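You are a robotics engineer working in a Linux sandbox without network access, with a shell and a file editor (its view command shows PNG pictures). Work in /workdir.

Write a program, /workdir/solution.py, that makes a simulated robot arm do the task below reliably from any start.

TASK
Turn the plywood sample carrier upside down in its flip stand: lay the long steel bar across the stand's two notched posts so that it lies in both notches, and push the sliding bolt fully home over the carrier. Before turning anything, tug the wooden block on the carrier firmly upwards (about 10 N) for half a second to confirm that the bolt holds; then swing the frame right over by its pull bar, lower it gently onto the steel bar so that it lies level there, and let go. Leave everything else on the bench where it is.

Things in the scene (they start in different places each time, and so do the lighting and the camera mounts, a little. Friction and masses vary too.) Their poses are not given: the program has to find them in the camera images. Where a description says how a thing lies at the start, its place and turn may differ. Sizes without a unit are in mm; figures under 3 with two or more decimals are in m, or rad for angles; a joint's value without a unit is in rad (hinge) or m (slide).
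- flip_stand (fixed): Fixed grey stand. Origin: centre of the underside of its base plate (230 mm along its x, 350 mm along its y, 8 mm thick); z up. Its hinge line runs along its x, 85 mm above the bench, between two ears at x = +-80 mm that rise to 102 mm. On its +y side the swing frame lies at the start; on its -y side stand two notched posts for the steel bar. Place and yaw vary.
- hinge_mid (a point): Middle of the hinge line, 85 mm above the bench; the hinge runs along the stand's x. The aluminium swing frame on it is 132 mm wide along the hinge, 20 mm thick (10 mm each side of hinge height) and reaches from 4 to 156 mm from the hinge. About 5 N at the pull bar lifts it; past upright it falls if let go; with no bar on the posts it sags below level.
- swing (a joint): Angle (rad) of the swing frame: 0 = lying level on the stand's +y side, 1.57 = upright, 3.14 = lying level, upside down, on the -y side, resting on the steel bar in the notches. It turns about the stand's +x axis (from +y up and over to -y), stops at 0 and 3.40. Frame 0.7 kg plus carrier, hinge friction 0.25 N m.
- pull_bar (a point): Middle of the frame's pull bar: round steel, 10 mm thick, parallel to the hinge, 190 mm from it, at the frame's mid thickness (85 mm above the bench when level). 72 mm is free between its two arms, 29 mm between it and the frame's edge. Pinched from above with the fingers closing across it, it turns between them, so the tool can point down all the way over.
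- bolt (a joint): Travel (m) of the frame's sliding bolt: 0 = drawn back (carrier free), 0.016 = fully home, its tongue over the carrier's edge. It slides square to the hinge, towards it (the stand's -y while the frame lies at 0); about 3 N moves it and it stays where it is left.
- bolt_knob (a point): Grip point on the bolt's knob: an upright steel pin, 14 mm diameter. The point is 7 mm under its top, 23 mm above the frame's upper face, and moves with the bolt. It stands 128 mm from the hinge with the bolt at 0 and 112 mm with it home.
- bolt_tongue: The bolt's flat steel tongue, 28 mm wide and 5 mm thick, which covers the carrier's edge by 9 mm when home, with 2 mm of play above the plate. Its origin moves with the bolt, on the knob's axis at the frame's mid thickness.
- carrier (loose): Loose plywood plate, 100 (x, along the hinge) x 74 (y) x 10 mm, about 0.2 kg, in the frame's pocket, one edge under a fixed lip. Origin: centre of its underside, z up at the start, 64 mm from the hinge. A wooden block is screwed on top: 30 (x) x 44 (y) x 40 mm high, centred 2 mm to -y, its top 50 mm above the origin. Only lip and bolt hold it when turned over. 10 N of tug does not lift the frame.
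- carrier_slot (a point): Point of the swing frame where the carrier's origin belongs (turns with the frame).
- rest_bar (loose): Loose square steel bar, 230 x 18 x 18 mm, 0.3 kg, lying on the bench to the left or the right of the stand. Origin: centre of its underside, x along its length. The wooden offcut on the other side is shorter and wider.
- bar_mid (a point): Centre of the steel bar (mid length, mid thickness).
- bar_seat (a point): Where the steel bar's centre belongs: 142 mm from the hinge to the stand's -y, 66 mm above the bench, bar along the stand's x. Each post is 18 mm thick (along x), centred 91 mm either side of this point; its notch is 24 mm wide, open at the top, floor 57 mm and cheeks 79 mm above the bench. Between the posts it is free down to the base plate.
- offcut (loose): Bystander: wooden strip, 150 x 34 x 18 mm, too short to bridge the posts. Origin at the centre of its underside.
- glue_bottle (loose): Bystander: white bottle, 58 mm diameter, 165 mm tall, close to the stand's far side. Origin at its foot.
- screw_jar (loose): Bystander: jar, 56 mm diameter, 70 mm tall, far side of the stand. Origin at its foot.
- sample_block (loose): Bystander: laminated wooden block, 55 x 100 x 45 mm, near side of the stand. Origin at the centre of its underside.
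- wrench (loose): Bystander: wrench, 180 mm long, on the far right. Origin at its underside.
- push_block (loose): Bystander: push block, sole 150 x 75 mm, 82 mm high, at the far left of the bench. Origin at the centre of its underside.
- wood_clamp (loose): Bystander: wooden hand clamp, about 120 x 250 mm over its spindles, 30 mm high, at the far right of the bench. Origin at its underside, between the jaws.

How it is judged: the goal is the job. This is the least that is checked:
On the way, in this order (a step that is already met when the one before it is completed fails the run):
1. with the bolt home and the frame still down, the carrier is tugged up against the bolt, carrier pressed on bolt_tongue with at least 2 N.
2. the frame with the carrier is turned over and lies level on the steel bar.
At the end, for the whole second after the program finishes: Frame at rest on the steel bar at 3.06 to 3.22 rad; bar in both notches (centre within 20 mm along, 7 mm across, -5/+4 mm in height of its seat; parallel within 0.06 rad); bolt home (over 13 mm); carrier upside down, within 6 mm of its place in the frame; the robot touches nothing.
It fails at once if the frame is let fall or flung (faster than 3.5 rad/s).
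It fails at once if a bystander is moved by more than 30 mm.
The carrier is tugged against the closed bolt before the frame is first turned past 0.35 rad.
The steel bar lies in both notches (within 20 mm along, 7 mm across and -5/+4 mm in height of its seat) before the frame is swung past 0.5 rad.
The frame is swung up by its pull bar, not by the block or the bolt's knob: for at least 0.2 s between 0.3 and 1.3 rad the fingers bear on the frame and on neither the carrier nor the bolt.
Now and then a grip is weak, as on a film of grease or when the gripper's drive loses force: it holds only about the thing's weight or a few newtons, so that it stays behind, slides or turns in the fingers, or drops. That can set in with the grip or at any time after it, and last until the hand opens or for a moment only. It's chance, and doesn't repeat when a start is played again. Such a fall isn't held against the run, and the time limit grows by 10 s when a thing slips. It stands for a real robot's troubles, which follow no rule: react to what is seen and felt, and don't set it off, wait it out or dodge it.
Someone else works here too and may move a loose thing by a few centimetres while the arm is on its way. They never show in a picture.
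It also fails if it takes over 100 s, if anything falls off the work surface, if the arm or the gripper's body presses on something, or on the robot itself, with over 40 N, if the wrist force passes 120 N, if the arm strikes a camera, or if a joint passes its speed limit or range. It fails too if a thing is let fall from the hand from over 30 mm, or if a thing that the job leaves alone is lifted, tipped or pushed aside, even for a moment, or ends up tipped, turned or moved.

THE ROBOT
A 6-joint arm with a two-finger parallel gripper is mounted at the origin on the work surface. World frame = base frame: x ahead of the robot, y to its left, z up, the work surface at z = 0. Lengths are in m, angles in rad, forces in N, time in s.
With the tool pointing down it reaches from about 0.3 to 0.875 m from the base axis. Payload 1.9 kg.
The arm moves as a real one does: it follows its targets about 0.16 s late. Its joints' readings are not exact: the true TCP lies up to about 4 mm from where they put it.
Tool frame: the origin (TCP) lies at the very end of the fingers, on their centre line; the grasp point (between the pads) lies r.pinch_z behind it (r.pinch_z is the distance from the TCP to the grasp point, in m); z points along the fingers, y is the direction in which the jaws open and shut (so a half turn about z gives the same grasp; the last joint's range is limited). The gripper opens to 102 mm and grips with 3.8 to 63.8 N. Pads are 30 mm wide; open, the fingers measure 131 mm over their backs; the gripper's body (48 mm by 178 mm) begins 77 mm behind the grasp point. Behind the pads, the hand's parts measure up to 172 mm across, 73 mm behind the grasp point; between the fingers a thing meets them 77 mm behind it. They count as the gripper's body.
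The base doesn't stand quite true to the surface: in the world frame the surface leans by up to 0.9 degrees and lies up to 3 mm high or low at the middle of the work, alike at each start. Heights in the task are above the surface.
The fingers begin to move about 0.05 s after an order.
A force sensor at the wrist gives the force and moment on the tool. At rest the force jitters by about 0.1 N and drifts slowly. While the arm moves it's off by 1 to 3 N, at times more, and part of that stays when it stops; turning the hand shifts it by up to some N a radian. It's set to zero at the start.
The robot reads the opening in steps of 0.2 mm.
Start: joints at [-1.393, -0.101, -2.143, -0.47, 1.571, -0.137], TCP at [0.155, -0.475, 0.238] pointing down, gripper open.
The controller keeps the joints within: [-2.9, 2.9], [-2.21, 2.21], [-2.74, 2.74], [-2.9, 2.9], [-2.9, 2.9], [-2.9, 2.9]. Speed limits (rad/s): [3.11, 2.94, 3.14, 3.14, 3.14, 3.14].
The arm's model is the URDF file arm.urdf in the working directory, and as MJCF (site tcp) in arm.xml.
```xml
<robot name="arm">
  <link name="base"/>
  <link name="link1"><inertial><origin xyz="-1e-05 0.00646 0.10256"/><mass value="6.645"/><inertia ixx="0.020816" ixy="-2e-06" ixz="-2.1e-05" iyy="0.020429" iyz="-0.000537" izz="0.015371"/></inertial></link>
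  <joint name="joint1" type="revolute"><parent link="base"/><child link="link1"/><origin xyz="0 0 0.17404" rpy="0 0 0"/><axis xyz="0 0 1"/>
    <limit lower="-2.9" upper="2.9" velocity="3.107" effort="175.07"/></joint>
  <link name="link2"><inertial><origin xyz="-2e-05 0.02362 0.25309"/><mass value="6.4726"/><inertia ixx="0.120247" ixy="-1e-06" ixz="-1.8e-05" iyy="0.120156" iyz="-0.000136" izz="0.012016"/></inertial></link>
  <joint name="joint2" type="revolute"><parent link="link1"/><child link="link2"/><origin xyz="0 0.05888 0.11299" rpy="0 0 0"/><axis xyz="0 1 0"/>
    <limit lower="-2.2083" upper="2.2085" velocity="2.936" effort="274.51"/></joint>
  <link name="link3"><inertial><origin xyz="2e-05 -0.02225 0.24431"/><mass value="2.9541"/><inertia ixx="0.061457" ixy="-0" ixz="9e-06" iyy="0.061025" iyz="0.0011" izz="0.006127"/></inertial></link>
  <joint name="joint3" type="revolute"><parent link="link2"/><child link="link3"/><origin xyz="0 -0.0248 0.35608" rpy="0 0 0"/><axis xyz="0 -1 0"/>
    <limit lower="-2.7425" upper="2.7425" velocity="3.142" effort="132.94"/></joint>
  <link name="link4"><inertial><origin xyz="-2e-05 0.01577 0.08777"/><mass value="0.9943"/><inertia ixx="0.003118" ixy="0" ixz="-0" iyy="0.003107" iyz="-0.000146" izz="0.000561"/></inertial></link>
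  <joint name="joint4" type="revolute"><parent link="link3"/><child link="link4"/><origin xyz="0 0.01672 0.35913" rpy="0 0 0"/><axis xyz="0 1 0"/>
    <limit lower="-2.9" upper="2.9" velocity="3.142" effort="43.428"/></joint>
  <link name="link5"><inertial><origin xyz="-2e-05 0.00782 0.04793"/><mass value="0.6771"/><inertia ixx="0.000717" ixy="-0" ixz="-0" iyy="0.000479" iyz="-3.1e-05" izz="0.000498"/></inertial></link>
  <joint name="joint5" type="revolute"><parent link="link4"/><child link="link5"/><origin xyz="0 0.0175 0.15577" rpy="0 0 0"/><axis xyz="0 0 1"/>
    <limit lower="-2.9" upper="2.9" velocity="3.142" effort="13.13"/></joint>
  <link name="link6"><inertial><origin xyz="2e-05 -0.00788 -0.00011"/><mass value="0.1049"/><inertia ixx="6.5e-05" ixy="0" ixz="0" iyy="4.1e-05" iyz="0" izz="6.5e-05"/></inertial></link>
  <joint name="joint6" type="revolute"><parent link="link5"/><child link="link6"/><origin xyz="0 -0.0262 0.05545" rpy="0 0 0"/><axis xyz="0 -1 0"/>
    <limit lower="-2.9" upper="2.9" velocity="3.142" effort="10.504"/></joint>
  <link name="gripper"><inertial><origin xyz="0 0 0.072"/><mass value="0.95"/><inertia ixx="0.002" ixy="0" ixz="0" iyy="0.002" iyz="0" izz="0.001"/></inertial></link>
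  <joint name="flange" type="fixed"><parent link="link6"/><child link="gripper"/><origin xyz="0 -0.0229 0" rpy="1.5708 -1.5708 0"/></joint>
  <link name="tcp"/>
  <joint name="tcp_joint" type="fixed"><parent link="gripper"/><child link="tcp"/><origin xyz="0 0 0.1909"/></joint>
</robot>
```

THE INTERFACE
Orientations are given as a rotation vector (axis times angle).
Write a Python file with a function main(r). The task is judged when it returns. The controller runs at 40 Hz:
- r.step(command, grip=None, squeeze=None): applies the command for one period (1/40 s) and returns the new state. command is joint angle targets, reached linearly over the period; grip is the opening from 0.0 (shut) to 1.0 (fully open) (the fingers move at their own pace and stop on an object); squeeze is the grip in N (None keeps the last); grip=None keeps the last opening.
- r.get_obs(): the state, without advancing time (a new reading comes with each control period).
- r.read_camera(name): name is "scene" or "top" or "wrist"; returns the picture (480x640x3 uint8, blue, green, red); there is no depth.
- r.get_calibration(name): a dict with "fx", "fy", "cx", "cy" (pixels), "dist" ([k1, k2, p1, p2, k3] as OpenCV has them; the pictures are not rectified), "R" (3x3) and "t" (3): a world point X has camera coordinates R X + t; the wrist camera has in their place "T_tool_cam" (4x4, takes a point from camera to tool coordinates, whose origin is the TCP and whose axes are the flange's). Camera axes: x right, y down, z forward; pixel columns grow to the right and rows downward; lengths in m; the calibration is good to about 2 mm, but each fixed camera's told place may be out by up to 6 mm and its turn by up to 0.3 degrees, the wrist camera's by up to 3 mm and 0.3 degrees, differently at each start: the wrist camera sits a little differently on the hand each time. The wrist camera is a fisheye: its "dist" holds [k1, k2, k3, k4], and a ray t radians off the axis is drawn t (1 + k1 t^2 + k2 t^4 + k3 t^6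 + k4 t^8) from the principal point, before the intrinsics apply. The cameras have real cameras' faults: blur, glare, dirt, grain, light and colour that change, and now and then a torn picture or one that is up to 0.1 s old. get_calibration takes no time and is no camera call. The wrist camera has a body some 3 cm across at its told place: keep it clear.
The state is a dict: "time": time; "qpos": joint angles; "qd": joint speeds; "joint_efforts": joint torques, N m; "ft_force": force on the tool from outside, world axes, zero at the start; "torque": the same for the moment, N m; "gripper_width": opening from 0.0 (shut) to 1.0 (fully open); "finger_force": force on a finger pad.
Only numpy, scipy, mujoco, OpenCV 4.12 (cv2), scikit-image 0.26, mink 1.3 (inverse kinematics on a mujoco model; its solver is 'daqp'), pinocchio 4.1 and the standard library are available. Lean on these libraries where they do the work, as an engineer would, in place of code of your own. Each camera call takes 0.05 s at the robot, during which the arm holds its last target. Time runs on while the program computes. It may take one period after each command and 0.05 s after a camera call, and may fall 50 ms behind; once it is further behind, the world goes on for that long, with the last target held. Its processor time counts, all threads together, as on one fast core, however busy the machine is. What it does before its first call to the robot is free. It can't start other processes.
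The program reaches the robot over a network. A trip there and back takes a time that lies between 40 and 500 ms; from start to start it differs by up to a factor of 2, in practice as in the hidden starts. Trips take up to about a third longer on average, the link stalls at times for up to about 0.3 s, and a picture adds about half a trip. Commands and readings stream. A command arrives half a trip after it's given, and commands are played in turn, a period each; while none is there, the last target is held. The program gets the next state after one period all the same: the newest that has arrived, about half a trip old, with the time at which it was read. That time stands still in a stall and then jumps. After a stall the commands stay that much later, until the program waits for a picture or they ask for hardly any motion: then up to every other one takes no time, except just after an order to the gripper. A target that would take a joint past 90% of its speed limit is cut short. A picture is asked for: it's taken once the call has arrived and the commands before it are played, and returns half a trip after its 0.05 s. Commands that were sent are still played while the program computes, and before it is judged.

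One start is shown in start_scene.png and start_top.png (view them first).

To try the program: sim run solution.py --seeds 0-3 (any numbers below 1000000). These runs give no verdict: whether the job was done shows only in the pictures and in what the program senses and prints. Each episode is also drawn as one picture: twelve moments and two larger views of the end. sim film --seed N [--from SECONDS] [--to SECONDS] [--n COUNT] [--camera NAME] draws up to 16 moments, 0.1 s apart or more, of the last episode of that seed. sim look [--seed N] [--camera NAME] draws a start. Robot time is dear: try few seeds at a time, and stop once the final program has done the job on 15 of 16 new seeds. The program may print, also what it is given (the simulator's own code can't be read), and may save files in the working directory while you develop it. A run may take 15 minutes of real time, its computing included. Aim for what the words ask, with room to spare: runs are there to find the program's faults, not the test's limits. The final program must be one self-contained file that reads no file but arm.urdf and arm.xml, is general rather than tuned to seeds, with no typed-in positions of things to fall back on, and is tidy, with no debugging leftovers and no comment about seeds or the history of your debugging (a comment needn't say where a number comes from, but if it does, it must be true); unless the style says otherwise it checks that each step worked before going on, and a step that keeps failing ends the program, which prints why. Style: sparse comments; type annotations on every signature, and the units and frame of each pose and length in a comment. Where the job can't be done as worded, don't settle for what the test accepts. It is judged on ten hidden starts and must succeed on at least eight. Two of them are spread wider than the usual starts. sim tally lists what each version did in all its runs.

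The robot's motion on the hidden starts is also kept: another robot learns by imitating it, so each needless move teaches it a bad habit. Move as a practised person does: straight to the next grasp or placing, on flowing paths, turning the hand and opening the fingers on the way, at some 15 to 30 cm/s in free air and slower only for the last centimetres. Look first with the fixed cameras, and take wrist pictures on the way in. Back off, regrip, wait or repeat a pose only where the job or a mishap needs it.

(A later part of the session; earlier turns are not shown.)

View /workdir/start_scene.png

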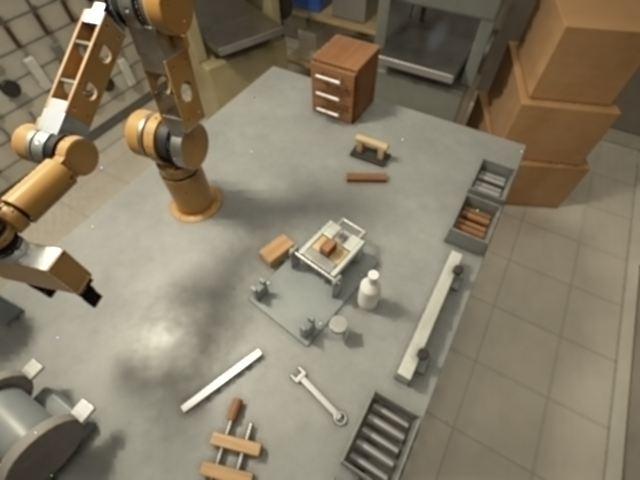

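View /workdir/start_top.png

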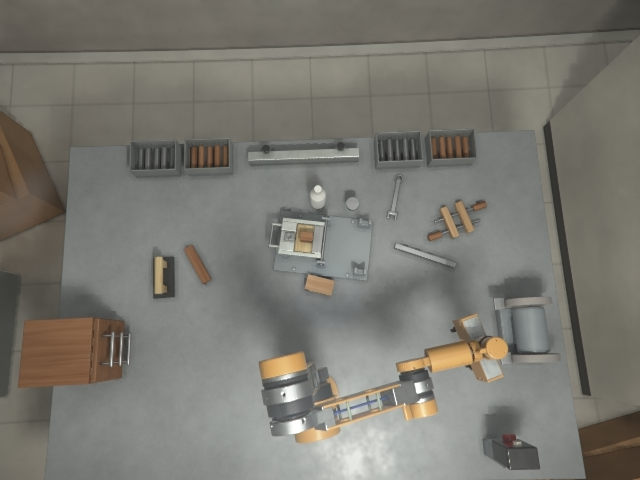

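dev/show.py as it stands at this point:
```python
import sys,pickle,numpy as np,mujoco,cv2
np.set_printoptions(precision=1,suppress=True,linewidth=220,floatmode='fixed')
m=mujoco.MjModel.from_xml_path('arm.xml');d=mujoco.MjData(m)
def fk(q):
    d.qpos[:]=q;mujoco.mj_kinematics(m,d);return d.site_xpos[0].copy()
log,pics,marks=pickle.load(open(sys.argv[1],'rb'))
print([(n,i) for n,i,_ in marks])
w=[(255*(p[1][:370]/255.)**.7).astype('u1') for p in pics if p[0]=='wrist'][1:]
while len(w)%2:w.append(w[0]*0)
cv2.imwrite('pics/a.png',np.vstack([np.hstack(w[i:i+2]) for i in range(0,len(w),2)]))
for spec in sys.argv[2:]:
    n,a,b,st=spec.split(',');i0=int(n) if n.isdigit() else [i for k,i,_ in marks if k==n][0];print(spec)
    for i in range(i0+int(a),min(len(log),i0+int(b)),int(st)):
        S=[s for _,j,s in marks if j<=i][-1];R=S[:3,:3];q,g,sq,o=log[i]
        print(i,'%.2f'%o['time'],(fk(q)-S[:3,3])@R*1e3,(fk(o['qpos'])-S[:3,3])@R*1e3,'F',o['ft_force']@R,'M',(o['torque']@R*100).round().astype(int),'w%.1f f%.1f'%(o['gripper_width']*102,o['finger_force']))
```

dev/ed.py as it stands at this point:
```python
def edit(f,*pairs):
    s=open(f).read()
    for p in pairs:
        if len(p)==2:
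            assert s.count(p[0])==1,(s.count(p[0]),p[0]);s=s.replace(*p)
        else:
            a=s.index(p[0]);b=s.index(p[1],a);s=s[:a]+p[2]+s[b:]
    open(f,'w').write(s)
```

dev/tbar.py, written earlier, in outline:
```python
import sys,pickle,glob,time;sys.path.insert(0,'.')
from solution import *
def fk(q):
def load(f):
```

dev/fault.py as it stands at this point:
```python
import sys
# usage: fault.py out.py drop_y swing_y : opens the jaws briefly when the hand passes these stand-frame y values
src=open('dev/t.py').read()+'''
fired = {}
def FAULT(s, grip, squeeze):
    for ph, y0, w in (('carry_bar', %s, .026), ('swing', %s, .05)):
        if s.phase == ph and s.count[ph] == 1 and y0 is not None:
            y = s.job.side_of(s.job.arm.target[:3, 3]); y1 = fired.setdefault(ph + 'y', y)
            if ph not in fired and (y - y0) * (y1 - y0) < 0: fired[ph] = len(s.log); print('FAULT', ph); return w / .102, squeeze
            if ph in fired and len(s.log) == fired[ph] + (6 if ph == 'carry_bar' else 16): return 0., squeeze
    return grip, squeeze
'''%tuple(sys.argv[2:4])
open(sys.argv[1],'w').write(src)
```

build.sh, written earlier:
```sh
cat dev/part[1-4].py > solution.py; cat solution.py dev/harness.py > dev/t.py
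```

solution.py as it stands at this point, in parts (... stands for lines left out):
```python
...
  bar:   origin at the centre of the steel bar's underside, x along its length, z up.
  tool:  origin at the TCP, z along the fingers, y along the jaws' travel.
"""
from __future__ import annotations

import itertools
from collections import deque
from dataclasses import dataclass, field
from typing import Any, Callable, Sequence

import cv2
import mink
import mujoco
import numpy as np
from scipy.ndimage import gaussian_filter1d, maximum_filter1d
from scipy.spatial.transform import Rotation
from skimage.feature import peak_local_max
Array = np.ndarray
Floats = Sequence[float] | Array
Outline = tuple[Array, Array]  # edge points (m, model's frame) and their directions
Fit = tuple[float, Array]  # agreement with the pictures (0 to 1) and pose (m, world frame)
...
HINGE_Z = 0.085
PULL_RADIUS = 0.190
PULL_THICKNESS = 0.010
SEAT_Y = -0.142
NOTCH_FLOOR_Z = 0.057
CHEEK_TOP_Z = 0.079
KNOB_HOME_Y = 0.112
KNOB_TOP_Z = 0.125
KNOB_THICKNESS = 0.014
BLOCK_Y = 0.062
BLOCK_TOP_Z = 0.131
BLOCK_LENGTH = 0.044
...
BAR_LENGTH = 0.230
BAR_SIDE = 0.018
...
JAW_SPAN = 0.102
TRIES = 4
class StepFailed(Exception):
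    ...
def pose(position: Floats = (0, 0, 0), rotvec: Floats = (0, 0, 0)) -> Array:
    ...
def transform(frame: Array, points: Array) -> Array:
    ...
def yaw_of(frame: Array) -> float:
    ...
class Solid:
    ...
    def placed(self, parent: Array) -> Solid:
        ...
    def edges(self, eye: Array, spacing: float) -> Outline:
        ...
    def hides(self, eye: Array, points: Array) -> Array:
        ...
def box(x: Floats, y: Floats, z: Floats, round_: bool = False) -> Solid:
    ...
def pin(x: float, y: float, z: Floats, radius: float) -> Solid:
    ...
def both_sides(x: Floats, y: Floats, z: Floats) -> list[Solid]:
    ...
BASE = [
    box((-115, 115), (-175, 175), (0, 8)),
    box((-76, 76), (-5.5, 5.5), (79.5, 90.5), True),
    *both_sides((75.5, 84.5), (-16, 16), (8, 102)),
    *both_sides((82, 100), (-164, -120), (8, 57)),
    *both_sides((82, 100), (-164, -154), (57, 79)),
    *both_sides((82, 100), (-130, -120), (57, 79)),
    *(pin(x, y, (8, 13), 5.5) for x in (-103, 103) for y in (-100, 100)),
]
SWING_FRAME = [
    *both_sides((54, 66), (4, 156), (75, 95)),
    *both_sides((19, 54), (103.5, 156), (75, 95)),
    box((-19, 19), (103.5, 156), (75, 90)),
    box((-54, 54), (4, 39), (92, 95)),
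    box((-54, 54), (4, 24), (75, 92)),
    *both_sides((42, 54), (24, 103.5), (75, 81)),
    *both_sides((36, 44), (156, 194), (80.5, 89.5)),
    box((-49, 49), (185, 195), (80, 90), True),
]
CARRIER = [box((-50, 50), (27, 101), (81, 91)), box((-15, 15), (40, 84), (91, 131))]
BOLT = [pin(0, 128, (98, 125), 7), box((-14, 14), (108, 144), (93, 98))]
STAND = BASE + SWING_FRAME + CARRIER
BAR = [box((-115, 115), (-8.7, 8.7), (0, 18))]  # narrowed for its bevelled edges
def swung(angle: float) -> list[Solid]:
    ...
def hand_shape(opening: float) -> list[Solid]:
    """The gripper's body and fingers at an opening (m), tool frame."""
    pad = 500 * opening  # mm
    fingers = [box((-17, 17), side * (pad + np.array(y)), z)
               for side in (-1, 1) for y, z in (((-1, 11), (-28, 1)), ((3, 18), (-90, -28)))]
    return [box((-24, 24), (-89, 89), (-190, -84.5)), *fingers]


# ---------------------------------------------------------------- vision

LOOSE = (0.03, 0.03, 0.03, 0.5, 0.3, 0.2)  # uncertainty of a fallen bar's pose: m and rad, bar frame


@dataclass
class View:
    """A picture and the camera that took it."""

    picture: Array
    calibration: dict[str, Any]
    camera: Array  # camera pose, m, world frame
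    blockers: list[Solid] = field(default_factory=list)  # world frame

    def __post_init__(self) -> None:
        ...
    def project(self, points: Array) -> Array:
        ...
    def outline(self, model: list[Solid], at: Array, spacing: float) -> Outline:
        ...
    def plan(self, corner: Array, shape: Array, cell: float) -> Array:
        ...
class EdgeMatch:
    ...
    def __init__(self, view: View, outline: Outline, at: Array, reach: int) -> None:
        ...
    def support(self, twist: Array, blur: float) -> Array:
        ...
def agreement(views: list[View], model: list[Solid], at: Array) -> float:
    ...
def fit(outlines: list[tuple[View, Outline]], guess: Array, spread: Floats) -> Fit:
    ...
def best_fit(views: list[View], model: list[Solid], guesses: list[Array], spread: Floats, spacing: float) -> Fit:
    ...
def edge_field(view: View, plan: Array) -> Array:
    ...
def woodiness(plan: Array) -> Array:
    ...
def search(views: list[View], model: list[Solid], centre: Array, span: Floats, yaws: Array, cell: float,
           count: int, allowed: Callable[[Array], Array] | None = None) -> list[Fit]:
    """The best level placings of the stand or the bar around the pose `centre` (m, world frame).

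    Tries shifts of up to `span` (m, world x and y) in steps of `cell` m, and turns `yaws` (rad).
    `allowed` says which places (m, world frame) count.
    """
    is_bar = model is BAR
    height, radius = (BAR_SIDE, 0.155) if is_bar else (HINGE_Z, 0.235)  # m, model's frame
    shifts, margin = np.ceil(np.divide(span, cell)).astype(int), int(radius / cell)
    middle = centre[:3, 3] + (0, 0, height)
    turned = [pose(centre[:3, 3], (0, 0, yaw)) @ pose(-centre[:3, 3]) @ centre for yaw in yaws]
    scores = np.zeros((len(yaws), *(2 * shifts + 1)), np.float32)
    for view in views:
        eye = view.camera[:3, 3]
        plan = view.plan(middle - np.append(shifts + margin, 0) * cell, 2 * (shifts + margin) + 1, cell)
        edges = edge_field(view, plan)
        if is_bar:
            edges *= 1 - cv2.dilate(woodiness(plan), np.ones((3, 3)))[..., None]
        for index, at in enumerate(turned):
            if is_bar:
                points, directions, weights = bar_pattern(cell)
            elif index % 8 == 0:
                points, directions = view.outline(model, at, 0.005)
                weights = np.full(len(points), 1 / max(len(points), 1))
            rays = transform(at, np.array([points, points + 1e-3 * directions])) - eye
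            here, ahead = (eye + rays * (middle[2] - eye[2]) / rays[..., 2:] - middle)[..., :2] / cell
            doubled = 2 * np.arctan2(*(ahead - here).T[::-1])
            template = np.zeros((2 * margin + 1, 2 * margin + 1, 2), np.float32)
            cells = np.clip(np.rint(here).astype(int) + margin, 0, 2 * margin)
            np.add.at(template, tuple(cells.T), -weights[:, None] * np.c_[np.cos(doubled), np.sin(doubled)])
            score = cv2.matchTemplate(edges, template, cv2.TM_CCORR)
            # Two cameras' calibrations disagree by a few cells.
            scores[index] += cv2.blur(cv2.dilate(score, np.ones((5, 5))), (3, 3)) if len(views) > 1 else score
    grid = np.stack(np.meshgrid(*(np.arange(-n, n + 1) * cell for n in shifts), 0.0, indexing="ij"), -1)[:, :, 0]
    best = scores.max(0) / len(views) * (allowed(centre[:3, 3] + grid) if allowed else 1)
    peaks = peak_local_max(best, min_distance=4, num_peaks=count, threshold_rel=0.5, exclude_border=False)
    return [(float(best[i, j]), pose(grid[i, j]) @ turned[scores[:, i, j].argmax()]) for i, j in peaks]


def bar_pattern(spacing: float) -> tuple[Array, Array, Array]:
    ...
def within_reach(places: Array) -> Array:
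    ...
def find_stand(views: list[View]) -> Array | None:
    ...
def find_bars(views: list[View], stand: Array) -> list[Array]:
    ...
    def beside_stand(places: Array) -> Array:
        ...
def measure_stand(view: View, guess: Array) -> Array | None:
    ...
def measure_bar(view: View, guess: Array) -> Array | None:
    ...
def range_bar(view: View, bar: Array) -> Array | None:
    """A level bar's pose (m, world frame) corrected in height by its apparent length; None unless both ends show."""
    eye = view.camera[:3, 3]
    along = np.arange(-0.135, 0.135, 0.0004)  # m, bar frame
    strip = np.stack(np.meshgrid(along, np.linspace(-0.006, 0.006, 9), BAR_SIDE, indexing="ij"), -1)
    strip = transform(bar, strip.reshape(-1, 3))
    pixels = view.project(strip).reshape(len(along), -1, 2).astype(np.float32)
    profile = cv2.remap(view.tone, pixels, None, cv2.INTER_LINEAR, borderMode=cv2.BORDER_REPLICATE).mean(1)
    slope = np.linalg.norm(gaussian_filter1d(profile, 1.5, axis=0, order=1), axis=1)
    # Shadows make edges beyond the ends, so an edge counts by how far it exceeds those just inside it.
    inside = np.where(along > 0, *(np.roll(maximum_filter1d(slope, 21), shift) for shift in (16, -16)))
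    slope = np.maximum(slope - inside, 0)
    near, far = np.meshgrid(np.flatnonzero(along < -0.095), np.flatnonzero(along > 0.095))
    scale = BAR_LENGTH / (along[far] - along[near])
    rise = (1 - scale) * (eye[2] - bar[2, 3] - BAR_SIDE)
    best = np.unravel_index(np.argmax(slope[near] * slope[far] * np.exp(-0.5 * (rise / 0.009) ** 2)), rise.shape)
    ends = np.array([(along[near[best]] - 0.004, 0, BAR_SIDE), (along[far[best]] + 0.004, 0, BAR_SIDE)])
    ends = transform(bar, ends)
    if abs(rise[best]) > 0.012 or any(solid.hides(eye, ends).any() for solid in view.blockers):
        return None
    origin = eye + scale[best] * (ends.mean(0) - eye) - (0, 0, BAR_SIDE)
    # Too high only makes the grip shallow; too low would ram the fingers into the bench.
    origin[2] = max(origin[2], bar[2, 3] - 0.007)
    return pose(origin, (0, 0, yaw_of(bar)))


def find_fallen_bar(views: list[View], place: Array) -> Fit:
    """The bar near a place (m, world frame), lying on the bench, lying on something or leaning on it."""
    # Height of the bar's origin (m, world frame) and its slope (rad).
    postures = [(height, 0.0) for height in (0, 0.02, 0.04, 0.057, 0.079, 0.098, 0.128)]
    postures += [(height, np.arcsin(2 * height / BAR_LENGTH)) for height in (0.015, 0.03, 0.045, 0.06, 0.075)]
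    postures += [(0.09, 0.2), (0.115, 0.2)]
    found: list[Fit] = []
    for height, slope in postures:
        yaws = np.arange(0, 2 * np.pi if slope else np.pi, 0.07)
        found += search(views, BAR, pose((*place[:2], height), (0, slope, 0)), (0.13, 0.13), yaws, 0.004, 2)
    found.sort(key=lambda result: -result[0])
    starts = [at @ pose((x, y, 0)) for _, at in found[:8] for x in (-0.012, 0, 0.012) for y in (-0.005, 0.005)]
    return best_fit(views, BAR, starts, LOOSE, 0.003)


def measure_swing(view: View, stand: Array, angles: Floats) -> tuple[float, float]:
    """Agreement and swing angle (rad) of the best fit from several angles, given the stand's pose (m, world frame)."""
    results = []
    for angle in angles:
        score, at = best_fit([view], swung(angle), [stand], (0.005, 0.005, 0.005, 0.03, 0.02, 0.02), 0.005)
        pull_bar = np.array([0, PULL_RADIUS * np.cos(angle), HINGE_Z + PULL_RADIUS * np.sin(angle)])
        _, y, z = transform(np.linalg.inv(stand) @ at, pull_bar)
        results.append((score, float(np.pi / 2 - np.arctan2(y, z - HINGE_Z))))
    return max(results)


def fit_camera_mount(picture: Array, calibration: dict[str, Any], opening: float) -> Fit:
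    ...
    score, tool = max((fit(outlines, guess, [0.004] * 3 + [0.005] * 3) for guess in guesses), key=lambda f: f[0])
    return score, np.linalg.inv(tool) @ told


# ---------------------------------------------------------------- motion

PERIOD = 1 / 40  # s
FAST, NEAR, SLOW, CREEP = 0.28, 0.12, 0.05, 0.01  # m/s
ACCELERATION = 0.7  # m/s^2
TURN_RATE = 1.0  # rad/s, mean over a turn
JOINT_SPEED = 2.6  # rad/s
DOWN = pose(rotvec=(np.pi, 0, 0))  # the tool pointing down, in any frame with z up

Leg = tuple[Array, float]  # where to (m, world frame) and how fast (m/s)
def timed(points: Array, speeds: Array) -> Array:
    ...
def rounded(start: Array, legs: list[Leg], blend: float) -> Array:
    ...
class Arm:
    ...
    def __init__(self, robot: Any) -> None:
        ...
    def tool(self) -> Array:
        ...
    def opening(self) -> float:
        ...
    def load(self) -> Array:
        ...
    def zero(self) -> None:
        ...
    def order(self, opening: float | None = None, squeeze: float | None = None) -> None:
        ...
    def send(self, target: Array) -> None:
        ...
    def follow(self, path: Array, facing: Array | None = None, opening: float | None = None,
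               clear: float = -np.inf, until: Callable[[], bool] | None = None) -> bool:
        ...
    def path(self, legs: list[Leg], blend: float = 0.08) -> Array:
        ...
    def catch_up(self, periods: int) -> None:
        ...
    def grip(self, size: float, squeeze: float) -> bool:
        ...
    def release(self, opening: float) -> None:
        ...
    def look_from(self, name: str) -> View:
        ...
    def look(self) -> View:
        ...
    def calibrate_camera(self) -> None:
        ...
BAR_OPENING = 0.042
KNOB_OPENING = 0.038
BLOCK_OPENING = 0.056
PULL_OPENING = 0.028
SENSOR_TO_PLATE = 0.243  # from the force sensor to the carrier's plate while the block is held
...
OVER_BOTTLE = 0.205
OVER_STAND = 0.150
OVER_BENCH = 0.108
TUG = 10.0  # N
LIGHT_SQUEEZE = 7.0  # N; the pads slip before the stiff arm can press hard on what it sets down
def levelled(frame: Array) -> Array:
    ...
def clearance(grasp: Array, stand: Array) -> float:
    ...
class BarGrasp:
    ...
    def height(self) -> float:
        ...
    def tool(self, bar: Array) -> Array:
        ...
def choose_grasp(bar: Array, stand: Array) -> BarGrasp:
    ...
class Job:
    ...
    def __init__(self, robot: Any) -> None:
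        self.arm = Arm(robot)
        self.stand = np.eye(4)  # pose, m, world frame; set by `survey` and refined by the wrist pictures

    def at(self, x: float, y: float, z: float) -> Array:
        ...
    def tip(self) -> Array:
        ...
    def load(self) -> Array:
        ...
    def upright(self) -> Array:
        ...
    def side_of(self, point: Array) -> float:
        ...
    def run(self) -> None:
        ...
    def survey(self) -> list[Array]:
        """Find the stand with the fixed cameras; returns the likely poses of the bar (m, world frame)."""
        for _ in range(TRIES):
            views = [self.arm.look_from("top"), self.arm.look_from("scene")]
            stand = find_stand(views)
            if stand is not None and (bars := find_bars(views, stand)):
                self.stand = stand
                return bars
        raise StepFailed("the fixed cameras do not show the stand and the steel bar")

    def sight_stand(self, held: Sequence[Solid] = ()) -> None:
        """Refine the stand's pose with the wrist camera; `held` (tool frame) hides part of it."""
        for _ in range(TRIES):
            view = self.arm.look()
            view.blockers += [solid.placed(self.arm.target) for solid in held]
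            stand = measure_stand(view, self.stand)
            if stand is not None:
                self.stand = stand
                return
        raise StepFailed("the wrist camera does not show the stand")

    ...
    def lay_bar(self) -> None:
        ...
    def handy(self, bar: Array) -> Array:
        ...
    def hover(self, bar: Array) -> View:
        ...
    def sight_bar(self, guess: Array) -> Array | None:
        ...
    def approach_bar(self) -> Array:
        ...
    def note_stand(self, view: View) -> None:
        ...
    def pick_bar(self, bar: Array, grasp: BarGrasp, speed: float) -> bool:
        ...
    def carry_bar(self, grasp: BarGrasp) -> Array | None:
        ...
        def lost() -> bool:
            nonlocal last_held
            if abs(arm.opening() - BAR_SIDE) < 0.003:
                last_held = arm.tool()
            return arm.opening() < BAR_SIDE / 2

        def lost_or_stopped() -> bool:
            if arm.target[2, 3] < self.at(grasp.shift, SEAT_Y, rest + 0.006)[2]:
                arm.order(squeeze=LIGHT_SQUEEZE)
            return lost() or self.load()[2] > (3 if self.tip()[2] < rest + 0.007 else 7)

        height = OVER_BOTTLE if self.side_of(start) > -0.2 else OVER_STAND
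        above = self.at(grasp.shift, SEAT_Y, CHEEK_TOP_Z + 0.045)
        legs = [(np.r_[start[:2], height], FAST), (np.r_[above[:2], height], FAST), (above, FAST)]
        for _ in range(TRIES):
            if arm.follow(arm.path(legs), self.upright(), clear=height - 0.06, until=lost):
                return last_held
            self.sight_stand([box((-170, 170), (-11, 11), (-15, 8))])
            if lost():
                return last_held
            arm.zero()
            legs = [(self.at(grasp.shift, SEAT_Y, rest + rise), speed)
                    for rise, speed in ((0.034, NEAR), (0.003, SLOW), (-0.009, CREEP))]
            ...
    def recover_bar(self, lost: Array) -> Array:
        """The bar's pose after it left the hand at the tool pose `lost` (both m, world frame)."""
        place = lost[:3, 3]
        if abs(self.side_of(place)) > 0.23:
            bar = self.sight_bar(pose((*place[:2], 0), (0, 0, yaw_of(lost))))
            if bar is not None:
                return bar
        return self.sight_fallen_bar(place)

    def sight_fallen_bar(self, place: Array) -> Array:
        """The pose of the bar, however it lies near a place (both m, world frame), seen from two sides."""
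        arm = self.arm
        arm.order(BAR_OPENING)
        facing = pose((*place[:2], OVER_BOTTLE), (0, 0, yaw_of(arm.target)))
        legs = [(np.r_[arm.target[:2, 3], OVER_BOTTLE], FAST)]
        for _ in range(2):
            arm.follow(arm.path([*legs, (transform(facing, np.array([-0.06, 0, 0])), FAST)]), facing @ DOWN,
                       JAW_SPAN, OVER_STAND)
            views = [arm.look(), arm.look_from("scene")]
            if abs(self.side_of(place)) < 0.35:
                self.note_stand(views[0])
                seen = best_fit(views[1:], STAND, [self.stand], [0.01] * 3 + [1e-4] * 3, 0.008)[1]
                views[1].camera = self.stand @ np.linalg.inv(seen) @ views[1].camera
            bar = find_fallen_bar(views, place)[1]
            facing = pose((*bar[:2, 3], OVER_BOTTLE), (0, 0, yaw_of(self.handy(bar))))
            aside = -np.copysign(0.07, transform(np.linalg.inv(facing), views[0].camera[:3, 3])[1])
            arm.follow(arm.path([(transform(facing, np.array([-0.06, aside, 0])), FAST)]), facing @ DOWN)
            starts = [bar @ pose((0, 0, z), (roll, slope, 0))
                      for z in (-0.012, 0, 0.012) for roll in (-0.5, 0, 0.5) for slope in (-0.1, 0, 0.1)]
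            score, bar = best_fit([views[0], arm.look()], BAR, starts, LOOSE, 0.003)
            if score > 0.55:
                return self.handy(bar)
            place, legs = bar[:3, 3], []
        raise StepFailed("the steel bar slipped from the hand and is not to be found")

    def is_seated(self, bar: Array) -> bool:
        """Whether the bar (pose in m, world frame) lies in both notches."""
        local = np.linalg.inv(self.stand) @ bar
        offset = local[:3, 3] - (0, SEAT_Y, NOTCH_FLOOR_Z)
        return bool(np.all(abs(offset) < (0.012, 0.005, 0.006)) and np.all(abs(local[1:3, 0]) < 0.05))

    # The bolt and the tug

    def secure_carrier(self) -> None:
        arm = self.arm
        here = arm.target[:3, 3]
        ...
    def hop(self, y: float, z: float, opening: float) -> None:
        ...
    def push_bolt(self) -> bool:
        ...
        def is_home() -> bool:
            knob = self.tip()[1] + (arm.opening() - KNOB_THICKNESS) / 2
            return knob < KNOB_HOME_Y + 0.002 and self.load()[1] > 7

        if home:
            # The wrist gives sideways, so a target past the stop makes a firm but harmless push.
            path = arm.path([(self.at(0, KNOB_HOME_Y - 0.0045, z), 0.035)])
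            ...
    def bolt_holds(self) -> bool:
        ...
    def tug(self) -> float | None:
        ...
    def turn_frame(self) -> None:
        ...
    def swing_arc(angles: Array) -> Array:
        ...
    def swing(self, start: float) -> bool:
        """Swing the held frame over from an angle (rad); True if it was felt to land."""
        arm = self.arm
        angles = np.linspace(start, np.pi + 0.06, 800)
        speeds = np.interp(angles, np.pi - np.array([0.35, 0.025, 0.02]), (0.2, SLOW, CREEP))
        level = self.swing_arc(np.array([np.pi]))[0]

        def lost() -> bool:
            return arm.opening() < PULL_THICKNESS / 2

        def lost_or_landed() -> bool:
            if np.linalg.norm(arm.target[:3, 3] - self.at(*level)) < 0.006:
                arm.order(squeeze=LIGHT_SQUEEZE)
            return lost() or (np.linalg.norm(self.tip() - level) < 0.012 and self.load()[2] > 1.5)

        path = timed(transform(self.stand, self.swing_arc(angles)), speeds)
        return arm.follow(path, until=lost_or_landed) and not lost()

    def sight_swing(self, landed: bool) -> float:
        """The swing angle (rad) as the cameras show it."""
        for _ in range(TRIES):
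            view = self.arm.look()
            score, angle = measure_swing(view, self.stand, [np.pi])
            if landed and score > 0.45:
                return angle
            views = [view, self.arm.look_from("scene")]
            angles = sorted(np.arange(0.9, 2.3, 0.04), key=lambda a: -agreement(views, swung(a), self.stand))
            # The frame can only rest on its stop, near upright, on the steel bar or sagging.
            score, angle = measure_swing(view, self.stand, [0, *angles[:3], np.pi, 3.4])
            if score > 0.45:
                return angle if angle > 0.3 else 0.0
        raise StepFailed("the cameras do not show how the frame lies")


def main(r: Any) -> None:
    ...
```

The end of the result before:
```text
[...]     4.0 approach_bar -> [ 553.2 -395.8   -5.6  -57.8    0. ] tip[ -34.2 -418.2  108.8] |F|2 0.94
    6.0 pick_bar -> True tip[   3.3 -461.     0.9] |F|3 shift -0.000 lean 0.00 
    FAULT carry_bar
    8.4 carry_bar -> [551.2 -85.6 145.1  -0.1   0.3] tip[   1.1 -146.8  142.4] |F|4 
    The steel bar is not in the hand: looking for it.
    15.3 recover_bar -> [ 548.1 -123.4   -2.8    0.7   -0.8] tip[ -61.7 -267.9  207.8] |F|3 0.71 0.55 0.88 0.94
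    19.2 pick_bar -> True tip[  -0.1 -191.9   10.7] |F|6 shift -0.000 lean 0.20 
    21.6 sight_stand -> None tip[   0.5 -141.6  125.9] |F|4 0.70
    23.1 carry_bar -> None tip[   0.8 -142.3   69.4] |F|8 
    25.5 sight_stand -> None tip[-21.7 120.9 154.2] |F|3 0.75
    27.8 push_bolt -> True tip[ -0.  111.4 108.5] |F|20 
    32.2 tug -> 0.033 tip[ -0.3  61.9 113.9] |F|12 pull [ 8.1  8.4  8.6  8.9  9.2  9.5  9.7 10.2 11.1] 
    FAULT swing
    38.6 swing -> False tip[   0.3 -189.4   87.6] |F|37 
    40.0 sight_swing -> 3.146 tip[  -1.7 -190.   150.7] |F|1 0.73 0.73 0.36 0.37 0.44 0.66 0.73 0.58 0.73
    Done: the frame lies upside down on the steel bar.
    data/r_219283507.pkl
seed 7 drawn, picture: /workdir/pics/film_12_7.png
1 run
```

```bash
cd /workdir; python3 dev/show.py data/r_219283507.pkl sight_swing,-76,-10,2; python3 dev/show.py data/r_219233547.pkl
```

View /workdir/pics/a.png

```text
[('approach_bar', 0), ('survey', 0), ('pick_bar', 89), ('carry_bar', 166), ('recover_bar', 260), ('pick_bar', 363), ('carry_bar', 506), ('sight_stand', 584), ('sight_stand', 729), ('push_bolt', 738), ('tug', 899), ('swing', 1119), ('sight_swing', 1297)]
sight_swing,-76,-10,2
1221 37.58 [  -0.0 -147.5  192.1] [ -0.6 -96.3 236.1] F [-9.2 -0.6  0.2] M [  1 143  -8] w9.6 f15.0
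1223 37.66 [   0.0 -153.5  184.1] [  -0.6 -110.2  226.8] F [-9.9 -0.1  1.5] M [ -2 144  -6] w9.6 f15.0
1225 37.70 [  -0.0 -159.1  175.8] [  -0.6 -116.8  221.6] F [-8.8 -0.7  0.9] M [ -6 142  -5] w9.6 f15.0
1227 37.75 [   0.0 -164.2  167.3] [  -0.6 -124.5  215.1] F [-7.4  0.6  1.2] M [-10 139 -10] w9.6 f15.0
1229 37.80 [   0.0 -168.9  158.4] [  -0.7 -131.8  208.2] F [-7.3  0.5  0.9] M [-13 139  -8] w9.6 f15.0
1231 37.84 [  -0.0 -173.2  149.4] [  -0.7 -137.6  202.2] F [-7.3 -0.9  0.2] M [-16 137  -6] w9.6 f15.0
1233 37.89 [  -0.0 -177.0  140.2] [  -0.7 -144.2  194.7] F [-7.9 -1.4  1.4] M [-17 134  -7] w9.6 f15.0
1235 37.96 [   0.0 -180.2  131.2] [  -0.7 -152.4  184.1] F [-8.6 -1.4  0.2] M [-22 132  -7] w9.6 f15.0
1237 38.00 [   0.0 -182.7  122.8] [  -0.7 -157.1  177.2] F [-8.3 -1.4  0.5] M [-26 129  -6] w9.6 f15.0
1239 38.05 [  -0.0 -184.7  115.3] [  -0.2 -162.3  169.2] F [-1.2 -0.6 -0.2] M [-8  0  2] w14.6 f0.4
1241 38.10 [  -0.0 -186.2  108.5] [   0.4 -167.2  161.1] F [-2.3  0.3  0.8] M [1 2 2] w26.0 f0.0
1243 38.15 [   0.0 -187.3  102.4] [   0.6 -171.4  152.4] F [-1.1  1.1  0.6] M [1 3 1] w39.4 f0.0
1245 38.19 [   0.0 -188.1   97.0] [   0.6 -174.6  144.9] F [-1.5  1.7  1.1] M [-1  4  4] w45.7 f0.0
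1247 38.25 [   0.0 -188.7   92.2] [   0.4 -178.4  134.3] F [-1.4  0.6  0.2] M [0 4 1] w48.6 f0.0
1249 38.29 [   0.0 -189.2   87.9] [   0.2 -180.6  127.0] F [-1.8  0.5  0.9] M [-1  5  1] w49.5 f0.0
1251 38.35 [  -0.0 -189.5   84.1] [   0.0 -183.1  117.7] F [-0.9  0.7  0.1] M [0 2 2] w49.7 f0.0
1253 38.39 [   0.0 -189.7   80.7] [  -0.1 -184.5  111.7] F [-0.7  0.8 -0.0] M [1 1 1] w50.0 f0.0
1255 38.41 [   0.0 -189.8   77.8] [  -0.1 -185.0  109.5] F [-1.0  0.6  0.3] M [0 4 2] w50.0 f0.0
1257 38.49 [  -0.0 -189.9   75.4] [  -0.2 -186.8   99.5] F [-1.5  0.8 -0.7] M [1 3 1] w35.9 f0.0
1259 38.56 [  -0.0 -190.0   74.0] [  -0.1 -187.7   93.0] F [-0.8  0.6 -0.5] M [2 1 5] w17.5 f0.0
1261 38.59 [   0.0 -190.0   73.3] [  -0.2 -188.0   90.1] F [-1.2  0.4 -0.4] M [2 2 3] w9.0 f0.0
1263 38.64 [   0.0 -190.0   72.8] [   0.3 -189.4   87.6] F [-21.1  -2.7  31.6] M [-47 424  -5] w3.1 f13.2
1265 38.70 [  -0.0 -190.0   72.9] [   1.1 -190.0   86.8] F [-115.9   33.1  135.0] M [ 667 2422    9] w2.5 f68.7
1267 38.75 [  -0.0 -190.0   73.6] [   2.2 -190.3   86.5] F [-63.1  16.6  79.8] M [ 345 1297    9] w3.6 f38.9
1269 38.80 [  -0.0 -190.0   75.4] [   3.1 -191.2   85.6] F [-77.9  15.0  96.6] M [ 328 1555   21] w5.8 f44.5
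1271 38.86 [  -0.1 -190.0   78.8] [   4.7 -190.2   84.0] F [-4.2  1.9 23.2] M [50 54  2] w9.2 f9.6
1273 38.90 [  -0.2 -190.0   84.0] [   4.2 -190.2   81.4] F [ 1.5 -0.1 11.4] M [-24 -64  -5] w9.9 f7.1
1275 38.96 [  -0.3 -190.0   91.0] [   1.8 -189.6   76.5] F [-1.7  1.0 -1.4] M [2 5 1] w18.2 f0.0
1277 39.00 [  -0.5 -190.0   99.7] [   0.6 -189.3   74.3] F [-1.8  0.6 -0.6] M [2 7 2] w24.0 f0.0
1279 39.03 [  -0.7 -190.1  109.9] [   0.1 -189.2   73.5] F [-1.4  0.6 -0.5] M [2 5 4] w26.0 f0.0
1281 39.10 [  -0.8 -190.1  120.5] [  -0.4 -189.2   73.6] F [-1.1  1.0 -0.4] M [1 2 4] w27.6 f0.0
1283 39.15 [  -1.0 -190.1  129.9] [  -1.1 -189.1   75.0] F [-1.2  1.2 -0.3] M [2 2 2] w27.8 f0.0
1285 39.20 [  -1.2 -190.1  137.6] [  -1.7 -189.1   78.0] F [-1.6  0.8 -0.4] M [1 4 2] w28.0 f0.0
[('approach_bar', 0), ('survey', 0), ('pick_bar', 186), ('carry_bar', 261), ('recover_bar', 359)]
```

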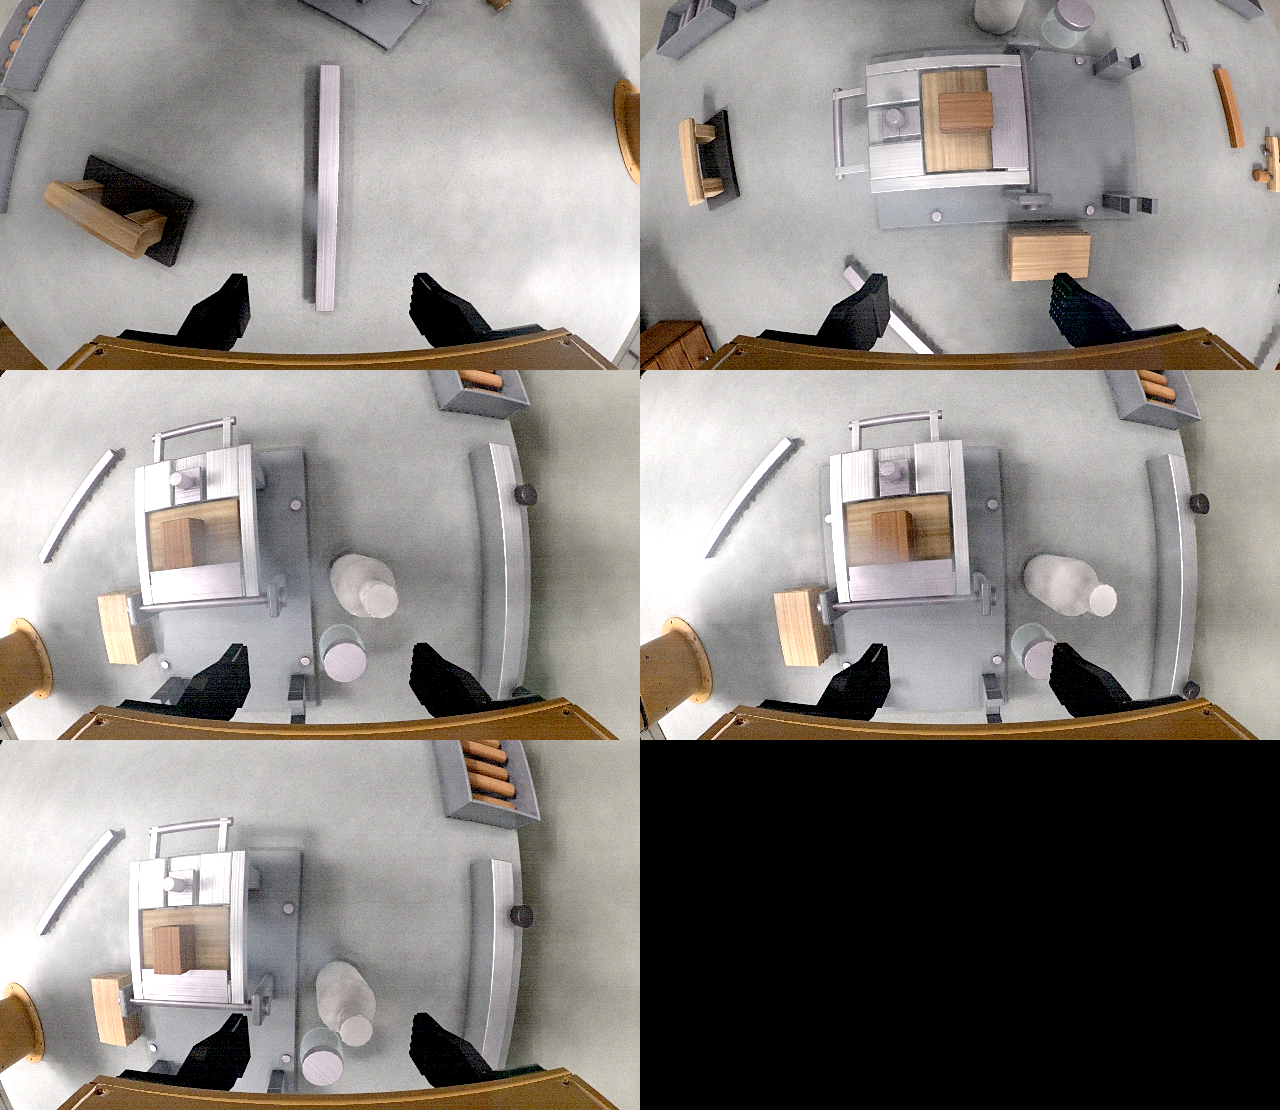

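```bash
cd /workdir; python3 - <<'E'
import sys;sys.path.insert(0,'dev')
from ed import edit
edit('solution.py',
("slope - inside, 0)","slope - 1.8 * inside, 0.02 * slope)"),
("default_factory=list)  # world frame\n","default_factory=list)  # world frame\n    earlier: View | None = None  # from the same place; a search discounts the edges already in it\n"),
("        plan = view.plan(middle","        for index, at in enumerate(turned)",'''        area = middle - np.append(shifts + margin, 0) * cell, 2 * (shifts + margin) + 1, cell
        plan = view.plan(*area)
        edges = edge_field(view, plan)
        if view.earlier:
            edges -= edge_field(view.earlier, view.earlier.plan(*area))
        if is_bar:
            edges *= 1 - cv2.dilate(woodiness(plan), np.ones((3, 3)))[..., None]
'''),
("def find_fallen_bar(","def measure_swing",'''def find_fallen_bar(views: list[View], place: Array) -> list[Array]:
    """Likely poses of the bar after a fall at a place (all m, world frame), best first."""
    half_turn, turn = np.arange(0, np.pi, 0.07), np.arange(0, 2 * np.pi, 0.07)
    found = search(views, BAR, pose((*place[:2], 0)), (0.33, 0.33), half_turn, 0.004, 2)
    if not found or found[0][0] < 0.65:
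        # It may lie or lean on something: height of its origin (m, world frame) and slope (rad).
        postures = [(height, 0.0) for height in (0.02, 0.04, 0.057, 0.079, 0.098, 0.128)]
        postures += [(height, np.arcsin(2 * height / BAR_LENGTH)) for height in (0.015, 0.03, 0.045, 0.06, 0.075)]
        postures += [(0.07, 0.25), (0.09, 0.2), (0.115, 0.2), (0.12, 0.45)]
        for height, slope in postures:
            centre = pose((*place[:2], height), (0, slope, 0))
            found += search(views, BAR, centre, (0.16, 0.16), turn if slope else half_turn, 0.004, 2)
    found.sort(key=lambda result: -result[0])
    return [at for score, at in found[:6] if score > 0.8 * found[0][0]]


def measure_fallen_bar(views: list[View], guesses: list[Array]) -> Array | None:
    """The pose of the bar, however it lies, from two wrist pictures and rough poses (all m, world frame)."""
    loose = (0.03, 0.03, 0.03, 0.4, 0.3, 0.2)
    starts = [at @ pose((0, y, z)) for at in guesses for y in (-0.008, 0, 0.008) for z in (-0.012, 0, 0.012)]
    bar = best_fit(views, BAR, starts, loose, 0.003)[1]
    starts = [bar @ pose((x, 0, BAR_SIDE / 2), (roll, 0, 0)) @ pose((0, 0, -BAR_SIDE / 2))
              for x in np.linspace(-0.024, 0.024, 9) for roll in (-0.5, 0, 0.5)]
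    score, bar = best_fit(views, BAR, starts, loose, 0.003)
    # Its roll is dropped: the closing fingers square it.
    unrolled = pose(transform(bar, np.array([0, 0, BAR_SIDE / 2])), (0, 0, yaw_of(bar)))
    unrolled = unrolled @ pose(rotvec=(0, -np.arcsin(bar[2, 0]), 0)) @ pose((0, 0, -BAR_SIDE / 2))
    return unrolled if score > 0.6 else None


'''),
("\nLOOSE = (0.03, 0.03, 0.03, 0.5, 0.3, 0.2)  # uncertainty of a fallen bar's pose: m and rad, bar frame\n",""),
("refined by the wrist pictures\n","refined by the wrist pictures\n        self.first_views: list[View] = []\n"),
("            views = [self.arm.look_from(\"top\"), self.arm.look_from(\"scene\")]\n","            views = [self.arm.look_from(name) for name in FIXED_CAMERAS]\n"),
("                self.stand = stand\n                return bars","                self.stand, self.first_views = stand, views\n                return bars"),
("TRIES = 4\n","TRIES = 4\nFIXED_CAMERAS = (\"top\", \"scene\")\n"),
("    def sight_fallen_bar(","    def is_seated",'''    def sight_fallen_bar(self, place: Array) -> Array:
        """The pose of the bar, however it lies after a fall at a place (both m, world frame)."""
        arm = self.arm

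        def look_over(spot: Array, yaw: float, aside: float) -> View:
            """Look down on a spot (m, world frame) with a heading (rad), from `aside` m to its left."""
            facing = pose((*spot[:2], OVER_BOTTLE), (0, 0, yaw))
            goal = transform(facing, np.array([-0.06, aside, 0]))
            goal[:2] *= np.clip(1, *np.divide((0.3, 0.8), np.linalg.norm(goal[:2])))
            rise = [(np.r_[arm.target[:2, 3], OVER_BOTTLE], FAST)] if arm.target[2, 3] < OVER_BOTTLE - 0.02 else []
            arm.follow(arm.path([*rise, (goal, FAST)]), facing @ DOWN, JAW_SPAN, OVER_STAND)
            return arm.look()

        for attempt in range(2):
            views = [look_over(place, yaw_of(arm.target), 0.12 * attempt)]
            self.note_stand(views[0])
            for name, first in zip(FIXED_CAMERAS, self.first_views):
                # The stand ties each fixed camera's place to the wrist camera's.
                starts = [self.stand @ pose((x, y, 0)) for x in (-0.008, 0.008) for y in (-0.008, 0.008)]
                seen = best_fit([first], STAND, starts, (0.02, 0.02, 1e-4, 1e-4, 1e-4, 1e-4), 0.008)[1]
                first.camera = self.stand @ np.linalg.inv(seen) @ first.camera
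                views.append(replace(arm.look_from(name), camera=first.camera, earlier=first))
            if guesses := find_fallen_bar(views, place):
                likeliest = self.handy(guesses[0])
                aside = transform(np.linalg.inv(likeliest), views[0].camera[:3, 3])[1]
                pair = [look_over(likeliest[:3, 3], yaw_of(likeliest), np.copysign(0.045, sign * aside))
                        for sign in (1, -1)]
                if (bar := measure_fallen_bar(pair, guesses)) is not None:
                    return self.handy(bar)
        raise StepFailed("the steel bar slipped from the hand and is not to be found")

'''),
("        place = lost[:3, 3]\n","        place = lost[:3, 3]\n        self.arm.order(BAR_OPENING)\n"),
("from dataclasses import dataclass, field","from dataclasses import dataclass, field, replace"),
("            return arm.opening() < BAR_SIDE / 2","            return arm.opening() < BAR_SIDE - 0.003"),
("(0.003, SLOW), (-0.009","(0.003, GENTLE), (-0.009"),
("FAST, NEAR, SLOW, CREEP = 0.28, 0.12, 0.05, 0.01","FAST, NEAR, SLOW, GENTLE, CREEP = 0.28, 0.12, 0.05, 0.035, 0.01"),
("z), 0.035)])","z), GENTLE)])"),
("        speeds = np.interp(","    def sight_swing",'''        speeds = np.interp(angles, np.pi - np.array([0.42, 0.14, 0.025, 0.02]), (0.2, GENTLE, GENTLE, CREEP))
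        level = self.swing_arc(np.array([np.pi]))[0]

        def lost_or_landed() -> bool:
            if np.linalg.norm(arm.target[:3, 3] - self.at(*level)) < 0.006:
                arm.order(squeeze=LIGHT_SQUEEZE)
            gap, left = arm.opening() - PULL_THICKNESS, np.linalg.norm(self.tip() - level)
            if left > 0.07:
                return gap < -0.002
            return not -0.002 < gap < 0.006 or self.load()[2] > (1.5 if left < 0.012 else 12)

        stopped = arm.follow(timed(transform(self.stand, self.swing_arc(angles)), speeds), until=lost_or_landed)
        return stopped and bool(np.linalg.norm(self.tip() - level) < 0.035)

'''),
("True if it was felt to land.","True if it came to rest near level."),
)
E
sh dev/build.sh; python3 dev/tbar.py
cat > dev/tfall.py <<'E'
import sys;sys.path.insert(0,'dev')
from tbar import *
E
python3 dev/fault.py dev/f1.py 0.04 0.1895; python3 dev/fault.py dev/f2.py -0.07 -0.1885; sim run dev/f1.py --seeds 6; sim run dev/f2.py --seeds 8
```

```text
data/r_217471526.pkl [ 501.07 -278.26   -3.79]
data/r_217474430.pkl [448.88 253.84  -1.42]
data/r_218456042.pkl None
data/r_218456042.pkl None
data/r_218500986.pkl [480.21 448.02  -1.89]
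data/r_218574849.pkl [515.9  297.82  -3.31]
data/r_218984299.pkl [ 567.43 -412.14   -6.12]
data/r_218985454.pkl [508.64 510.41  -0.  ]
data/r_219024937.pkl [362.22 334.62  -0.  ]
data/r_219233547.pkl [384.79 392.76  -0.  ]
data/r_219283507.pkl [ 553.18 -395.77   -5.58]
seed 6: ran (55.52 s, 8.79 s of it while the program computed)
  peaks (forces smoothed over 0.04 s; joint_speed as a share of its limit): {'wrist_N': 21.27, 'joint_speed': 0.75}
  printed:
    0.0 survey -> [384.  396.    0.  120.3   0. ] tip[-291.1 -557.1  238.1] |F|0 0.86
    6.1 approach_bar -> [384.2 390.9  -2.7 -60.8   0. ] tip[-182.6  378.   109.7] |F|2 0.92
    8.0 pick_bar -> True tip[-149.1  327.8    3.7] |F|3 shift -0.000 lean 0.00 
    FAULT carry_bar
    10.5 carry_bar -> [452.5  71.3 206.9 -16.6   0.2] tip[-46.8   7.6 206.7] |F|5 
    The steel bar is not in the hand: looking for it.
    22.5 recover_bar -> [263.3 185.3   7.1  32.9  -0.8] tip[-297.   123.1  201.5] |F|5 0.68 0.58 0.54 0.81 0.81
    26.2 pick_bar -> True tip[-223.7  126.7    4.4] |F|2 shift -0.000 lean 0.00 
    29.4 sight_stand -> None tip[ -12.1 -143.8  116.7] |F|6 0.51
    31.1 carry_bar -> None tip[   2.  -142.3   67.2] |F|17 
    33.4 sight_stand -> None tip[-14.6 123.9 159.2] |F|4 0.67
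    35.4 push_bolt -> True tip[  0.  111.2 108.8] |F|20 
    40.1 tug -> 0.038 tip[ -0.2  62.  113.1] |F|10 pull [8.6 8.8 9.  8.9 9.1 9.1 9.3 9.4 9.7] 
    FAULT swing
    43.8 swing -> False tip[  0.3 164.8 168.8] |F|14 
    44.9 sight_swing -> 0.0 tip[ -1.3 134.3 245.4] |F|2 0.27 0.27 0.73 0.22 0.22 0.23 0.27 0.27 0.73
    The pull bar left the fingers and the frame stands at 0.00 rad: gripping it again.
    52.7 swing -> True tip[   0.5 -190.    65.6] |F|22 
    54.1 sight_swing -> 3.152 tip[  -1.5 -190.9  148.1] |F|2 0.73 0.73
    Done: the frame lies upside down on the steel bar.
    data/r_219399933.pkl
seed 6 drawn, picture: /workdir/pics/film_13_6.png
1 run
seed 8: ran (48.17 s, 7.81 s of it while the program computed)
  peaks (forces smoothed over 0.04 s; joint_speed as a share of its limit): {'wrist_N': 22.31, 'joint_speed': 0.26}; upsets: ['rest_bar was moved 16 mm at 5.2 s']
  printed:
    0.0 survey -> [544.  352.    0.   65.3   0. ] tip[-469.9 -353.9  238.1] |F|0 0.88
    5.9 approach_bar -> [543.7 376.   -1.8  66.3   0. ] tip[ 43.8 334.6 108.6] |F|7 0.95
    8.0 pick_bar -> True tip[ 80.6 403.2   4.6] |F|2 shift -0.000 lean 0.00 
    FAULT carry_bar
    11.2 carry_bar -> [567.9 -70.9 206.9  14.7   0.2] tip[   1.5 -128.4  190.4] |F|5 
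    The steel bar is not in the hand: looking for it.
    22.2 recover_bar -> [ 571.7 -129.4    5.1   12.3   -0.2] tip[ -56.5 -156.   207.6] |F|4 0.68 0.67 0.59 0.83 0.88
    26.0 pick_bar -> True tip[  10.1 -110.    14.5] |F|3 shift -0.000 lean 0.00 
    28.4 sight_stand -> None tip[  -1.3 -141.7  122.4] |F|3 0.68
    30.5 carry_bar -> None tip[   1.  -142.4   61.6] |F|12 
    32.8 sight_stand -> None tip[-20.1 121.8 156. ] |F|2 0.71
    34.9 push_bolt -> True tip[  0.4 111.8 108.4] |F|18 
    39.0 tug -> 0.03 tip[ -0.1  62.  114.2] |F|12 pull [ 7.8  8.   8.2  8.7  9.8 10.7 11.5 11.2 10.7] 
    FAULT swing
    45.6 swing -> True tip[   0.6 -188.    96.8] |F|24 
    46.8 sight_swing -> 3.147 tip[  -0.7 -187.7  151.6] |F|2 0.76 0.76
    Done: the frame lies upside down on the steel bar.
    data/r_219463587.pkl
seed 8 drawn, picture: /workdir/pics/film_14_8.png
1 run
```

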